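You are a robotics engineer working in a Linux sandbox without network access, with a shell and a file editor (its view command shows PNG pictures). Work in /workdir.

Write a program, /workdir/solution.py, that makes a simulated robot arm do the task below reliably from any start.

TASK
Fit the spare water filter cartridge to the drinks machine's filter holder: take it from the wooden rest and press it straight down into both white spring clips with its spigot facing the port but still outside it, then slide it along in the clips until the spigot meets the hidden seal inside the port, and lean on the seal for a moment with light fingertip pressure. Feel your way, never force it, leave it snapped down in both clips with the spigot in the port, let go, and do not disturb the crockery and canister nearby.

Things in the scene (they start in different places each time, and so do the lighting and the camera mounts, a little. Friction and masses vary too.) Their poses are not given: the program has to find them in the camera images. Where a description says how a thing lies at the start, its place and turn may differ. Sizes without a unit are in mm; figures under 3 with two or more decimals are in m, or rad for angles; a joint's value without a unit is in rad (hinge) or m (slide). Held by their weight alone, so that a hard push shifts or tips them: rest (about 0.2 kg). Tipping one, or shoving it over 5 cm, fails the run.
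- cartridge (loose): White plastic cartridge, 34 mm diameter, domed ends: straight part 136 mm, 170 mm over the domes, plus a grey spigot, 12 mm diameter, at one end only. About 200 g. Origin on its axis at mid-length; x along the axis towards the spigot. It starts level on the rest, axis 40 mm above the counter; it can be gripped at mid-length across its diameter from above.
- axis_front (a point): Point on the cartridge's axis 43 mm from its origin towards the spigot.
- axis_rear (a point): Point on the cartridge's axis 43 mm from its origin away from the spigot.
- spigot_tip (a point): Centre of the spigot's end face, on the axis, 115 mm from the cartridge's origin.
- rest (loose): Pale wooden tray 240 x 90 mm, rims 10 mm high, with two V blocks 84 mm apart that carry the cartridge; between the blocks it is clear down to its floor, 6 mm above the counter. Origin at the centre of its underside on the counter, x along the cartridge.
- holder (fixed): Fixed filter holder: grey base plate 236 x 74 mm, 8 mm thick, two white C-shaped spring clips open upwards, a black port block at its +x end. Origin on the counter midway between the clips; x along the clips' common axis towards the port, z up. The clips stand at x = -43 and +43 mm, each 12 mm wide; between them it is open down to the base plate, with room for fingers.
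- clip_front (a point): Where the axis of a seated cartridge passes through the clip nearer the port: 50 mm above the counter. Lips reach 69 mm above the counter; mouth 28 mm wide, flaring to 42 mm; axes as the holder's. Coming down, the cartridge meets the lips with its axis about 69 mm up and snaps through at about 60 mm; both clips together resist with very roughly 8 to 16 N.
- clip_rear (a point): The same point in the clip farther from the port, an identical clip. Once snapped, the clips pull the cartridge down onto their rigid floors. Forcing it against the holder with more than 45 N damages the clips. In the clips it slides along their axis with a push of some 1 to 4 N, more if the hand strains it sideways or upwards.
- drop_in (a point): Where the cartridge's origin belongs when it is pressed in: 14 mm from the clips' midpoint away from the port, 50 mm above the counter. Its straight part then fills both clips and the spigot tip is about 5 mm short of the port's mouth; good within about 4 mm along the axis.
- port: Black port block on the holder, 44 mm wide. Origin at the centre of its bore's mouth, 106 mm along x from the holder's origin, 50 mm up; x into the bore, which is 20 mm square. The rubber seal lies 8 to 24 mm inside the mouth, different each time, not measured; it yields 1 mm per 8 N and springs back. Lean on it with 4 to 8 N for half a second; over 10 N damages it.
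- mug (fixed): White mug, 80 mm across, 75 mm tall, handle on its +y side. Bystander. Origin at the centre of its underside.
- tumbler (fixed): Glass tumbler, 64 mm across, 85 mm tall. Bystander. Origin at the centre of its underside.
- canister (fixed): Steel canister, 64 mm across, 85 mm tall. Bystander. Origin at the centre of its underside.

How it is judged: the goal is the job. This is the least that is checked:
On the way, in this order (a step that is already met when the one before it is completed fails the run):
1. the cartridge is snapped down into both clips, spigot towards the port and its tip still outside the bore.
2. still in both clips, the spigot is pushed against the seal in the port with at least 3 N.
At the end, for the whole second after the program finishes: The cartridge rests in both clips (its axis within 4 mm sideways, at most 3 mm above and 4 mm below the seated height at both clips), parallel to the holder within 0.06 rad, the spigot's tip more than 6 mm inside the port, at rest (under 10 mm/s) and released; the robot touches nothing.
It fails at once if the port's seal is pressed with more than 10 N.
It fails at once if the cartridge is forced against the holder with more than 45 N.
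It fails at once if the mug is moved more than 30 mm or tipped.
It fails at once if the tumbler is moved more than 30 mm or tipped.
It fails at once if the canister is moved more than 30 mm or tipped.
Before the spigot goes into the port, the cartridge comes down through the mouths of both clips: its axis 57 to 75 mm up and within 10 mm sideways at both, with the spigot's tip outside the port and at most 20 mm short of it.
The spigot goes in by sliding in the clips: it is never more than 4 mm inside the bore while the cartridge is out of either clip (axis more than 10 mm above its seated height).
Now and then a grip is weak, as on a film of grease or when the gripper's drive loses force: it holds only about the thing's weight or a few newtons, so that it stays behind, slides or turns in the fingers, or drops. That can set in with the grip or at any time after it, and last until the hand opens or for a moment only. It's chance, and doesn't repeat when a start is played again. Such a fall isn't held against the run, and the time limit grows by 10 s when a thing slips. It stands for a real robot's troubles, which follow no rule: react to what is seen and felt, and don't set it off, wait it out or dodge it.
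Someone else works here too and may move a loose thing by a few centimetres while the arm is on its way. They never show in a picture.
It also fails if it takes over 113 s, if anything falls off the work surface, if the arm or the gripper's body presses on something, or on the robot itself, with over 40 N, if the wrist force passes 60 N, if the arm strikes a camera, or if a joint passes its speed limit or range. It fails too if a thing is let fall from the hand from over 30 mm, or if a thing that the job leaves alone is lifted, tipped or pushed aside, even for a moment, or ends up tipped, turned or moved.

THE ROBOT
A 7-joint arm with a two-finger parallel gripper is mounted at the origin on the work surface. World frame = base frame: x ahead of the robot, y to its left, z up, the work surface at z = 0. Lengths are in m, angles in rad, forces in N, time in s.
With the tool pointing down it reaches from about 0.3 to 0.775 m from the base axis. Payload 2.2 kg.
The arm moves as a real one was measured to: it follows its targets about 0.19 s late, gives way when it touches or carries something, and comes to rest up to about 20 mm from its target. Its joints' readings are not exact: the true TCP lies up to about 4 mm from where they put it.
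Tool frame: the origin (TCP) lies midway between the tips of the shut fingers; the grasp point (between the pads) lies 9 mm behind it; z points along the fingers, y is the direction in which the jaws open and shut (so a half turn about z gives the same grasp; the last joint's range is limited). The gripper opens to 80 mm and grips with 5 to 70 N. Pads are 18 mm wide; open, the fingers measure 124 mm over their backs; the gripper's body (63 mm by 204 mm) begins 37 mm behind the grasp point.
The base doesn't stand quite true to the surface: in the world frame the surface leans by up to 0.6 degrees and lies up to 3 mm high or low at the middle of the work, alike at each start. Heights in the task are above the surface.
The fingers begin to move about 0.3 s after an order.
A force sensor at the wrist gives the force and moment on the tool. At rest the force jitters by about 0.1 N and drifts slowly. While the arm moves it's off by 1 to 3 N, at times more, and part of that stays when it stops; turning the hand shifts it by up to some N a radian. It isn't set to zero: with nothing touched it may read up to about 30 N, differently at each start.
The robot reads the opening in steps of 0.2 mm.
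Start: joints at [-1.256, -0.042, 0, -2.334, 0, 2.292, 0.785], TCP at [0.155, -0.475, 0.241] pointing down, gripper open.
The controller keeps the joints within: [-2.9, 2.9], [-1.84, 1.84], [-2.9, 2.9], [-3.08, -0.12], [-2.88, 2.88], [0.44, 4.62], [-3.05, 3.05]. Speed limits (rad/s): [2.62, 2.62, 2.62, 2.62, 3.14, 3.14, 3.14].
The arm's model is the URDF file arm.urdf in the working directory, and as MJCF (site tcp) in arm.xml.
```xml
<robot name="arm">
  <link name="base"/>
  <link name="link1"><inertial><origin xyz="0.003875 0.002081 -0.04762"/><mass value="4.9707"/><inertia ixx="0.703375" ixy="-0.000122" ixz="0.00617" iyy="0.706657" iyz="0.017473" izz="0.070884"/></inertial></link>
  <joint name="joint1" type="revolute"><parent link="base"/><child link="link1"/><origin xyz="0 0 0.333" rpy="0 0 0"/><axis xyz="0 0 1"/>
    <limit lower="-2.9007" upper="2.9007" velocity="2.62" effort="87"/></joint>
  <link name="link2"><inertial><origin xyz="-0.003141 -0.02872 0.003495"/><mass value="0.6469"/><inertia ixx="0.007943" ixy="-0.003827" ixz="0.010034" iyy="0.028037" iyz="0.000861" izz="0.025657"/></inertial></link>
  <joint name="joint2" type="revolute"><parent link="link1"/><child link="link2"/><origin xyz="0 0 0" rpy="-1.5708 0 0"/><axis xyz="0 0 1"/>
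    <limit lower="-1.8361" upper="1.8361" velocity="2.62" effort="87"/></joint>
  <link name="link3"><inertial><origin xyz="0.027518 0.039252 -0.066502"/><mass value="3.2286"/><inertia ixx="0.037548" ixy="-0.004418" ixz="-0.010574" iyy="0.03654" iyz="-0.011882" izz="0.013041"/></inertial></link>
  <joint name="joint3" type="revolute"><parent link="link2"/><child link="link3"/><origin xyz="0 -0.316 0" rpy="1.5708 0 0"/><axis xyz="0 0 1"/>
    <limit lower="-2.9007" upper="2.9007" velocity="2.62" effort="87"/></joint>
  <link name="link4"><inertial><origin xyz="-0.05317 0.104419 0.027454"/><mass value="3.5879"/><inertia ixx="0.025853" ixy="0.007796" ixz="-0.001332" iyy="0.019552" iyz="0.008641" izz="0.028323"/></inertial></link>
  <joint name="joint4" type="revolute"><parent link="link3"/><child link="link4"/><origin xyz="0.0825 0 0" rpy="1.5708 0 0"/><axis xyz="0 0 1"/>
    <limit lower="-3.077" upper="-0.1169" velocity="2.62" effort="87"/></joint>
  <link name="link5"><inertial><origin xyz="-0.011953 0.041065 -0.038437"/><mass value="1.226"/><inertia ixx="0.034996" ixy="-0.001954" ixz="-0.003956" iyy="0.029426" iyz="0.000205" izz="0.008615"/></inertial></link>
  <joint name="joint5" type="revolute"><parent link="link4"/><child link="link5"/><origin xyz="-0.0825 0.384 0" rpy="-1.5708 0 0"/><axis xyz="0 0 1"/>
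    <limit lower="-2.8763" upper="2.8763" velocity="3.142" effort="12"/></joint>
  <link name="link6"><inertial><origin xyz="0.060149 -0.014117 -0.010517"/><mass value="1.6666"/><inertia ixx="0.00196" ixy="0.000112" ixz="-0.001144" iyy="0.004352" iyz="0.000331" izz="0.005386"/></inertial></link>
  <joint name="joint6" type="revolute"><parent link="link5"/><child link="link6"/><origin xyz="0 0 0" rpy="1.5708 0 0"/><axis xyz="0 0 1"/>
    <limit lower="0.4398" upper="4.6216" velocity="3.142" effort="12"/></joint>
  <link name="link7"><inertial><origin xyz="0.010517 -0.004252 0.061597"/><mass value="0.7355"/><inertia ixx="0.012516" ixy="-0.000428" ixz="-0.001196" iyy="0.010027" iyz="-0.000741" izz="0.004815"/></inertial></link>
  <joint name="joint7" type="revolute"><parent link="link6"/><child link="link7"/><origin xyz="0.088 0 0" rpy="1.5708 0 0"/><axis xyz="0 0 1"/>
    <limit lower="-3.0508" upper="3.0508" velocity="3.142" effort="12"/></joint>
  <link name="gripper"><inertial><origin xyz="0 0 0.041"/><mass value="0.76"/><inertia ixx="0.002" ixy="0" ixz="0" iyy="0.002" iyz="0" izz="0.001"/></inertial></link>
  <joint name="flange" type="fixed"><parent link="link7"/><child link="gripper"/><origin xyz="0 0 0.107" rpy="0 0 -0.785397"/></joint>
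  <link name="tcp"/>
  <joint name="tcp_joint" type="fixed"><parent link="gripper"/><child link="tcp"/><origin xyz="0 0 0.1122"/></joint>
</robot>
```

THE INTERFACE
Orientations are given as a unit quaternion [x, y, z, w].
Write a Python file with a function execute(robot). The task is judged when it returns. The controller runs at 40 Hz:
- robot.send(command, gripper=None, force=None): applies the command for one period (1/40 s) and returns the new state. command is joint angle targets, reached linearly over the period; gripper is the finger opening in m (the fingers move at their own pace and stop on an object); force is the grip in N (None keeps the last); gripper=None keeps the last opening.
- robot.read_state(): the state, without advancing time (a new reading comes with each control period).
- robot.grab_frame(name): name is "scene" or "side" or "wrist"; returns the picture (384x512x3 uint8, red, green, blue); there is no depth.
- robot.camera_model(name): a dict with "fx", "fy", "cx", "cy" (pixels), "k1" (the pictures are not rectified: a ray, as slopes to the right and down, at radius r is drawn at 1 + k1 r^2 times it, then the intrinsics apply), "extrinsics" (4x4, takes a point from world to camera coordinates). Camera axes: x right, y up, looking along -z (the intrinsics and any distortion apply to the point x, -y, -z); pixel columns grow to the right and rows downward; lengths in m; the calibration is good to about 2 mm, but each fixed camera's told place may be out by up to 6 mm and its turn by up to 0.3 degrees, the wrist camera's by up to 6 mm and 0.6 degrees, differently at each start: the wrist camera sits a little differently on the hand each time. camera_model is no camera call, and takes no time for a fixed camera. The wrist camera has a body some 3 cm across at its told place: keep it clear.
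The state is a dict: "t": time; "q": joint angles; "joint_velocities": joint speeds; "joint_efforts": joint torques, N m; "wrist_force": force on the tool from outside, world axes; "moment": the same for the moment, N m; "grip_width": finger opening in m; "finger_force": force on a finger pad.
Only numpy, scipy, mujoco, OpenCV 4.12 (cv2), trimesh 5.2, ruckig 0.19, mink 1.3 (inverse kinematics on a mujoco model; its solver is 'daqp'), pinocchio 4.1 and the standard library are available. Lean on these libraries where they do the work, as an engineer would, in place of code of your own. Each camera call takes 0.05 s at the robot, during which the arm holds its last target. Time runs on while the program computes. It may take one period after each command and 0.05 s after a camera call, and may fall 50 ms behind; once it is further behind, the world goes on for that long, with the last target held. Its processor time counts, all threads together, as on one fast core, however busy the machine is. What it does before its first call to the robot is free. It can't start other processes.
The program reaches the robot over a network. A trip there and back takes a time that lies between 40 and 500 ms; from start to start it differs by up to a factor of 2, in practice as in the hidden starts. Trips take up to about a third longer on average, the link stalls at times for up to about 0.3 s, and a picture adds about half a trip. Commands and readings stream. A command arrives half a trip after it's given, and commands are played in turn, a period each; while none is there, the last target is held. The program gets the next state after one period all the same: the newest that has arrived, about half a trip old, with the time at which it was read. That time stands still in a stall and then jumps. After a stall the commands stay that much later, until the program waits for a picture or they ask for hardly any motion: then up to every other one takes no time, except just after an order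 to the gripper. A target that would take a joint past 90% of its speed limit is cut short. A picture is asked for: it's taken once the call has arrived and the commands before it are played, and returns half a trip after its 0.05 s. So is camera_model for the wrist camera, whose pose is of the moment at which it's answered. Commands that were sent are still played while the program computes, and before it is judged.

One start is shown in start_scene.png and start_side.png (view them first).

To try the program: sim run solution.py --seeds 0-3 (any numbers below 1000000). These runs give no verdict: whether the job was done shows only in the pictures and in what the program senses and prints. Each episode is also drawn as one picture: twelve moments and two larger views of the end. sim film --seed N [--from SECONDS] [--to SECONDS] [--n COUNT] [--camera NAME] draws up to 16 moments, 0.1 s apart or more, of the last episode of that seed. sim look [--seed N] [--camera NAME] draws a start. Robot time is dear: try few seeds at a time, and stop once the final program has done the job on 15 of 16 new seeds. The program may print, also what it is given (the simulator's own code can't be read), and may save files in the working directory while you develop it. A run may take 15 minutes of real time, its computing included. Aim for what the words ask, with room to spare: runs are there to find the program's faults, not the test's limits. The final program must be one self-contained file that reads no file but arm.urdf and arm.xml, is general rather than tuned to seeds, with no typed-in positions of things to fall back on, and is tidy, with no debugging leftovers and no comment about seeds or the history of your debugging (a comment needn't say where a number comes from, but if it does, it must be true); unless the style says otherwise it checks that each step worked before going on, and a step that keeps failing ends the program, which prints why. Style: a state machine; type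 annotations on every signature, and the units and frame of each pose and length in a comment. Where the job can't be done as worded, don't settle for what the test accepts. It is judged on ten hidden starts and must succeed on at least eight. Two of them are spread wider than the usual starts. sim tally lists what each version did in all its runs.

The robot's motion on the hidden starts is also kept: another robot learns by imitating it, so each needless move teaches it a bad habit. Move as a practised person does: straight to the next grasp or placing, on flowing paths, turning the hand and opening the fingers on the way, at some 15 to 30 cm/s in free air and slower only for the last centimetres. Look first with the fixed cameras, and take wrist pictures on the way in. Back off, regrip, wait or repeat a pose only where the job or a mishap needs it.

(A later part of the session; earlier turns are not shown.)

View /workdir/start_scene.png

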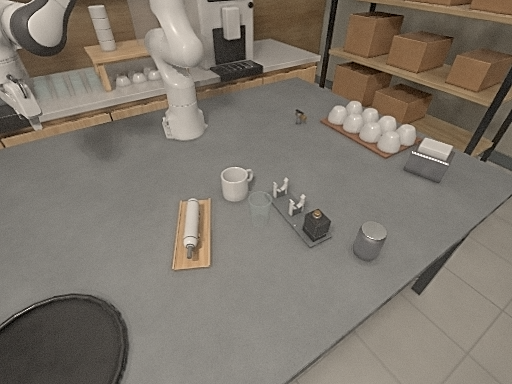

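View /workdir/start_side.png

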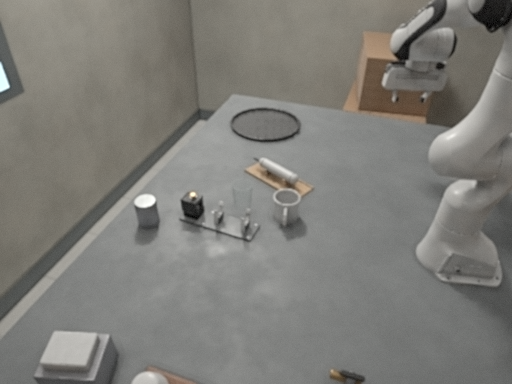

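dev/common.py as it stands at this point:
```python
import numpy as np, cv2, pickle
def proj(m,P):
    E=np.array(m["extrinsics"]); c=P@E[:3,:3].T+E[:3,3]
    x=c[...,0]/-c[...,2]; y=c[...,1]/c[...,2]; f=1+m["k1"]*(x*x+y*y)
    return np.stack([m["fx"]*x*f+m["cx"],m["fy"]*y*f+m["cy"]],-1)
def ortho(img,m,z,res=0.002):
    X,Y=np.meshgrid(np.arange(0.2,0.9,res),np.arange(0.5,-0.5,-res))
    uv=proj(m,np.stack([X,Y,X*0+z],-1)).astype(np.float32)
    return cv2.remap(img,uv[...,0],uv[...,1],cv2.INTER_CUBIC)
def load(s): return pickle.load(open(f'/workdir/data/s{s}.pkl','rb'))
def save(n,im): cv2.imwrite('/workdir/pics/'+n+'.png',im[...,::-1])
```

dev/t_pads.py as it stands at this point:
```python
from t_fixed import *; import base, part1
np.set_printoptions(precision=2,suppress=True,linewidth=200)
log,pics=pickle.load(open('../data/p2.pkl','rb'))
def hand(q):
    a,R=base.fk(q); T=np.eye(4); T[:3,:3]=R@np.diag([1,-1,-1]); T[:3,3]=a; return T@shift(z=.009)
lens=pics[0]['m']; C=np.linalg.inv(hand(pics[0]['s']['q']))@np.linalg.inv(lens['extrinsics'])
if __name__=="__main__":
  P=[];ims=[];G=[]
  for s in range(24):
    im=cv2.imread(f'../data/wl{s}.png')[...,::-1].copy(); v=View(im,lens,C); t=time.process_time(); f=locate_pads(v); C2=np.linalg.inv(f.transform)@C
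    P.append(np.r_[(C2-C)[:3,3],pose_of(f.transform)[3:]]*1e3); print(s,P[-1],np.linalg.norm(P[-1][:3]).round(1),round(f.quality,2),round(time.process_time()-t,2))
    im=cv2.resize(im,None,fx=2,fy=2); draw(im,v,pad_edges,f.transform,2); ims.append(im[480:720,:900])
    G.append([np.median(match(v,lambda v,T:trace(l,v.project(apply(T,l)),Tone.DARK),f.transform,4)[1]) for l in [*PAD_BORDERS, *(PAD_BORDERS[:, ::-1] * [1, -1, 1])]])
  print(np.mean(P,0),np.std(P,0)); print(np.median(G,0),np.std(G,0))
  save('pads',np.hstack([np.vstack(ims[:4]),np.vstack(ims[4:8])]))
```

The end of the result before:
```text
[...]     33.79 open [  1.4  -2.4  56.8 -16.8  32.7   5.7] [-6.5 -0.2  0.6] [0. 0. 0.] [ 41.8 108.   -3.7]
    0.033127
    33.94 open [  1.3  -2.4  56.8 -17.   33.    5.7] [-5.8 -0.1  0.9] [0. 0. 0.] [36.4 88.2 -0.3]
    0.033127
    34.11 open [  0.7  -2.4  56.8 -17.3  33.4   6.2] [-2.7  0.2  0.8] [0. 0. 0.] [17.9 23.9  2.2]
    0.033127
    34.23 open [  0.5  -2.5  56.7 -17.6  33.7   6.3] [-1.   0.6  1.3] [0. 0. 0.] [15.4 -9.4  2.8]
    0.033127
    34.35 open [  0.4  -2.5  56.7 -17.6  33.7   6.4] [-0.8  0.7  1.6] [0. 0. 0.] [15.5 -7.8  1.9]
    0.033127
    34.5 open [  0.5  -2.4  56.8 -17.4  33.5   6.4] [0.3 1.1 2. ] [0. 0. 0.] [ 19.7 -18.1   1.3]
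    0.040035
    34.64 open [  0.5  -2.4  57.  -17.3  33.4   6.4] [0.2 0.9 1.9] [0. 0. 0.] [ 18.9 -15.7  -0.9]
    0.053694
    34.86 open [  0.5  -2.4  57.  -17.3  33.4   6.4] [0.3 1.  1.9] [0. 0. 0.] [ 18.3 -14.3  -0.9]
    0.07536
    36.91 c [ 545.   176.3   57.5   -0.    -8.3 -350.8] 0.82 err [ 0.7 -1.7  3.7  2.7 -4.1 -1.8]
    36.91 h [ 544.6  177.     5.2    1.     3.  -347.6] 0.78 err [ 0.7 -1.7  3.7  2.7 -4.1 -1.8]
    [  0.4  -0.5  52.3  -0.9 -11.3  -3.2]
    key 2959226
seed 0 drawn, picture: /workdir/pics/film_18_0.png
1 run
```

```bash
cd /workdir/dev; python - <<'E'
from common import *
log,pics,m=pickle.load(open('../data/r0.pkl','rb'))
ims=[cv2.resize(p['im'],None,fx=1.3,fy=1.3) for p in pics if p['name']=='wrist'][1:]
save('w1',np.vstack([np.hstack(ims[:3]),np.hstack(ims[3:6])]))
for l in log[pics[3]['n']:pics[3]['n']+110:4]: print(l['t'],l['grip_width'],round(l['finger_force'],1),(l['wrist_force']-log[0]['wrist_force']).round(1),l['goal'][2].round(3))
E
```

View /workdir/pics/w1.png

View /workdir/pics/film_18_0.png

```text
7.625 0.080541 0.0 [-1.  -0.5 -0.1] 0.046
7.7 0.080541 0.0 [-1.  -0.6  0. ] 0.046
7.7833 0.080541 0.0 [-0.9 -0.5 -0.2] 0.046
7.9 0.080541 0.0 [-1.  -0.5 -0.1] 0.046
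8.0 0.080541 0.0 [-0.9 -0.5 -0. ] 0.046
8.0833 0.080541 0.0 [-0.9 -0.5 -0.1] 0.046
8.2083 0.080541 0.0 [-1.  -0.5  0.1] 0.046
8.3 0.076459 0.0 [-0.8 -0.6 -0.1] 0.046
8.3417 0.072848 0.0 [-1.  -0.5  0.1] 0.046
8.4417 0.063114 0.0 [-1.  -0.5 -0. ] 0.046
8.6167 0.045687 0.0 [-1.  -0.7  0. ] 0.046
8.7167 0.035639 2.4 [-1.6  2.7  1.7] 0.046
8.7917 0.033127 55.0 [-0.7 -0.5 -0.7] 0.046
8.8917 0.033127 55.0 [-0.8 -0.4 -0.6] 0.049
9.025 0.033127 55.0 [-0.8 -0.4 -0.6] 0.056
9.1167 0.033127 55.0 [-0.8 -0.4 -0.7] 0.071
9.2083 0.033127 55.0 [-1.5 -0.3 -0.8] 0.092
9.3 0.033127 55.0 [-1.4 -0.2 -0.8] 0.118
9.4083 0.033127 55.0 [-1.4 -0.6 -2.5] 0.146
9.5083 0.033127 55.0 [-1.3 -0.5 -3.3] 0.171
9.6167 0.033127 55.0 [-0.3 -0.5 -2.6] 0.183
9.6583 0.033127 55.0 [-0.6 -1.1 -2.9] 0.189
9.7583 0.033127 55.0 [-0.7 -0.6 -3.5] 0.193
9.9083 0.033127 55.0 [-1.1 -0.  -3.9] 0.196
10.0167 0.033127 55.0 [-1.   0.2 -3.4] 0.198
10.1167 0.033127 55.0 [-0.2 -2.8 -2. ] 0.199
10.2 0.033127 55.0 [-1.2 -1.6 -0.9] 0.2
10.3083 0.033127 55.0 [-1.  -1.7 -0.9] 0.2
```

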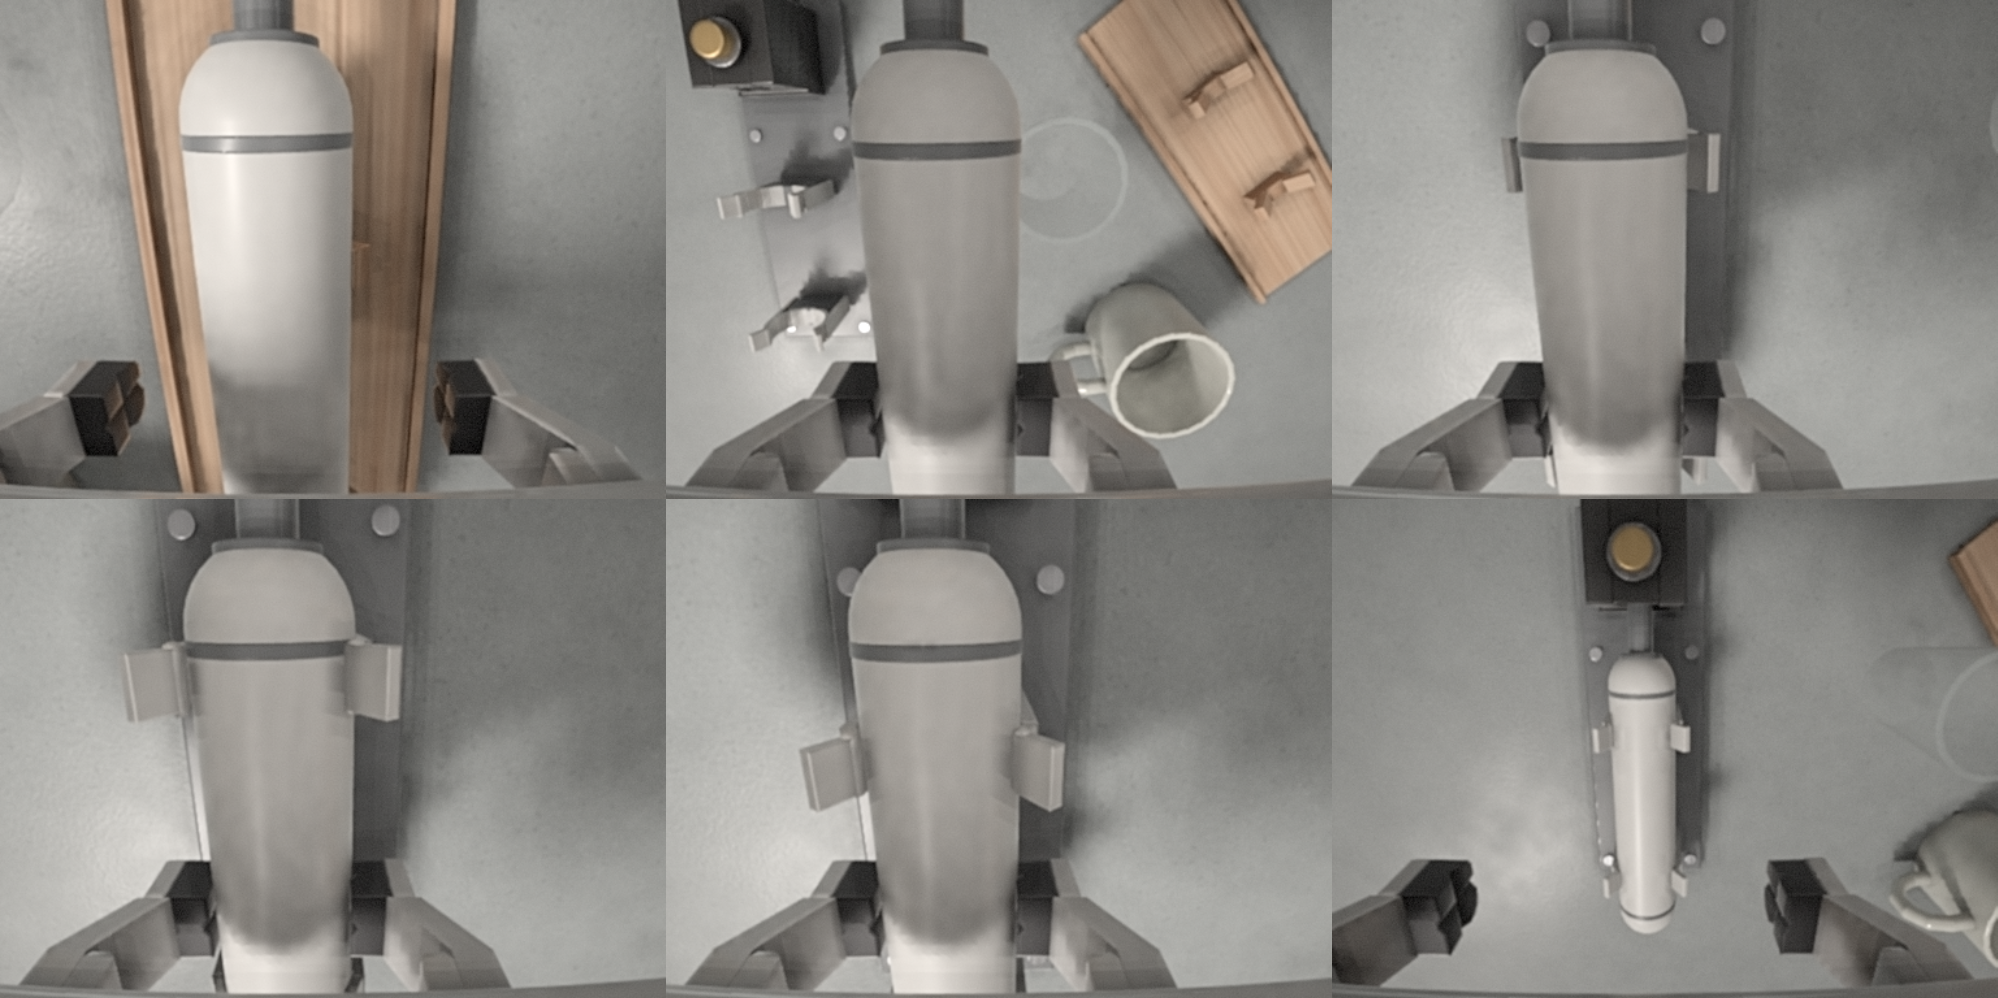

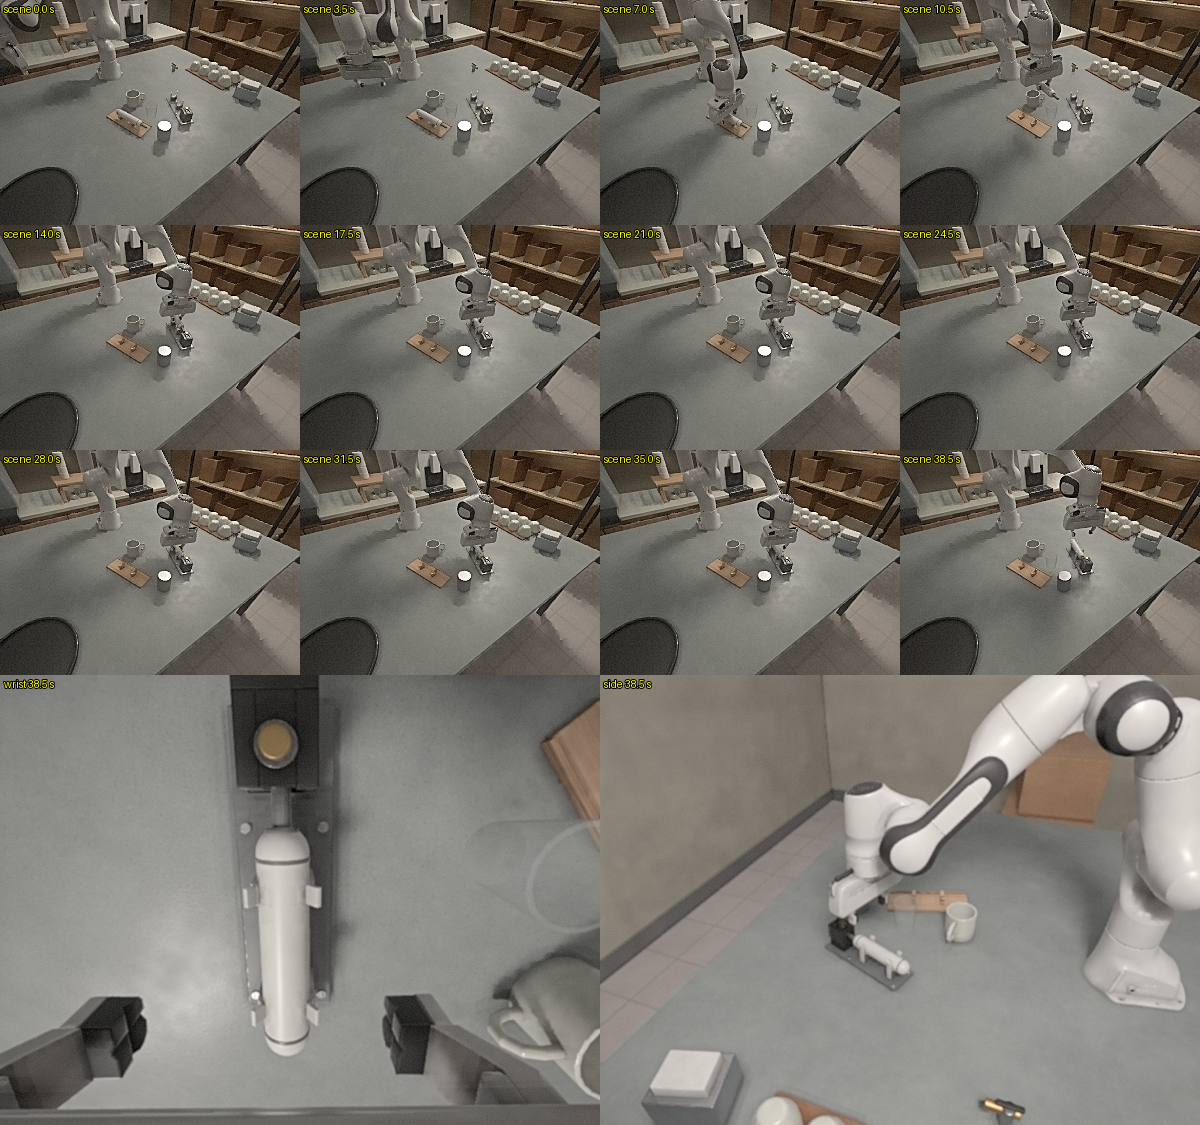

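```bash
cd /workdir/dev; export OMP_NUM_THREADS=1 OPENBLAS_NUM_THREADS=1; cat > t_h.py <<'E'
from t_pads import *
p2=pics
log,pics,m=pickle.load(open('../data/r0.pkl','rb'))
C2=np.linalg.inv(locate_pads(View(pics[2]['im'],lens,C)).transform)@C
ims=[]
for p,T in [(pics[4],matrix([.5449,.1797,.0001,0,0,-.3525])),(pics[4],matrix([.5446,.177,.0052,0,0,-.3476])),(p2[7],matrix([.5425,.1783,.0048,-.009,.004,-.349]))]:
    v=View(p['im'],lens,hand(p['s']['q'])@C2); im=cv2.resize(p['im'],None,fx=4,fy=4,interpolation=cv2.INTER_CUBIC); draw(im,v,holder_edges,T,4); ims.append(im[:1150,:650] if len(ims)<2 else im[386:,550:1450])
    f=refine(v,holder_edges,T,(0.005, 0.005, 0.005, 0.004, 0.004, 0.05)); print(pose_of(f.transform)*1e3,f.quality)
save('w1',np.hstack(ims))
ims=[]
for p in pics[3],pics[4]:
    v=View(p['im'],lens,C2); f=track_cartridge(v,np.eye(4)); im=cv2.resize(p['im'],None,fx=3,fy=3,interpolation=cv2.INTER_CUBIC); draw(im,v,cartridge_edges,f.transform,3); ims.append(im[:,200:1100])
save('w2',np.hstack(ims))
E
python t_h.py
```

View /workdir/pics/w1.png

View /workdir/pics/w2.png

```text
[ 544.89  179.66    0.18    0.8     1.65 -351.75] 0.5161735415458679
[ 544.53  177.1     4.22    0.35    1.18 -342.02] 0.48115065693855286
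[ 542.37  178.38    5.18  -10.87    5.01 -348.08] 0.5391021966934204
```

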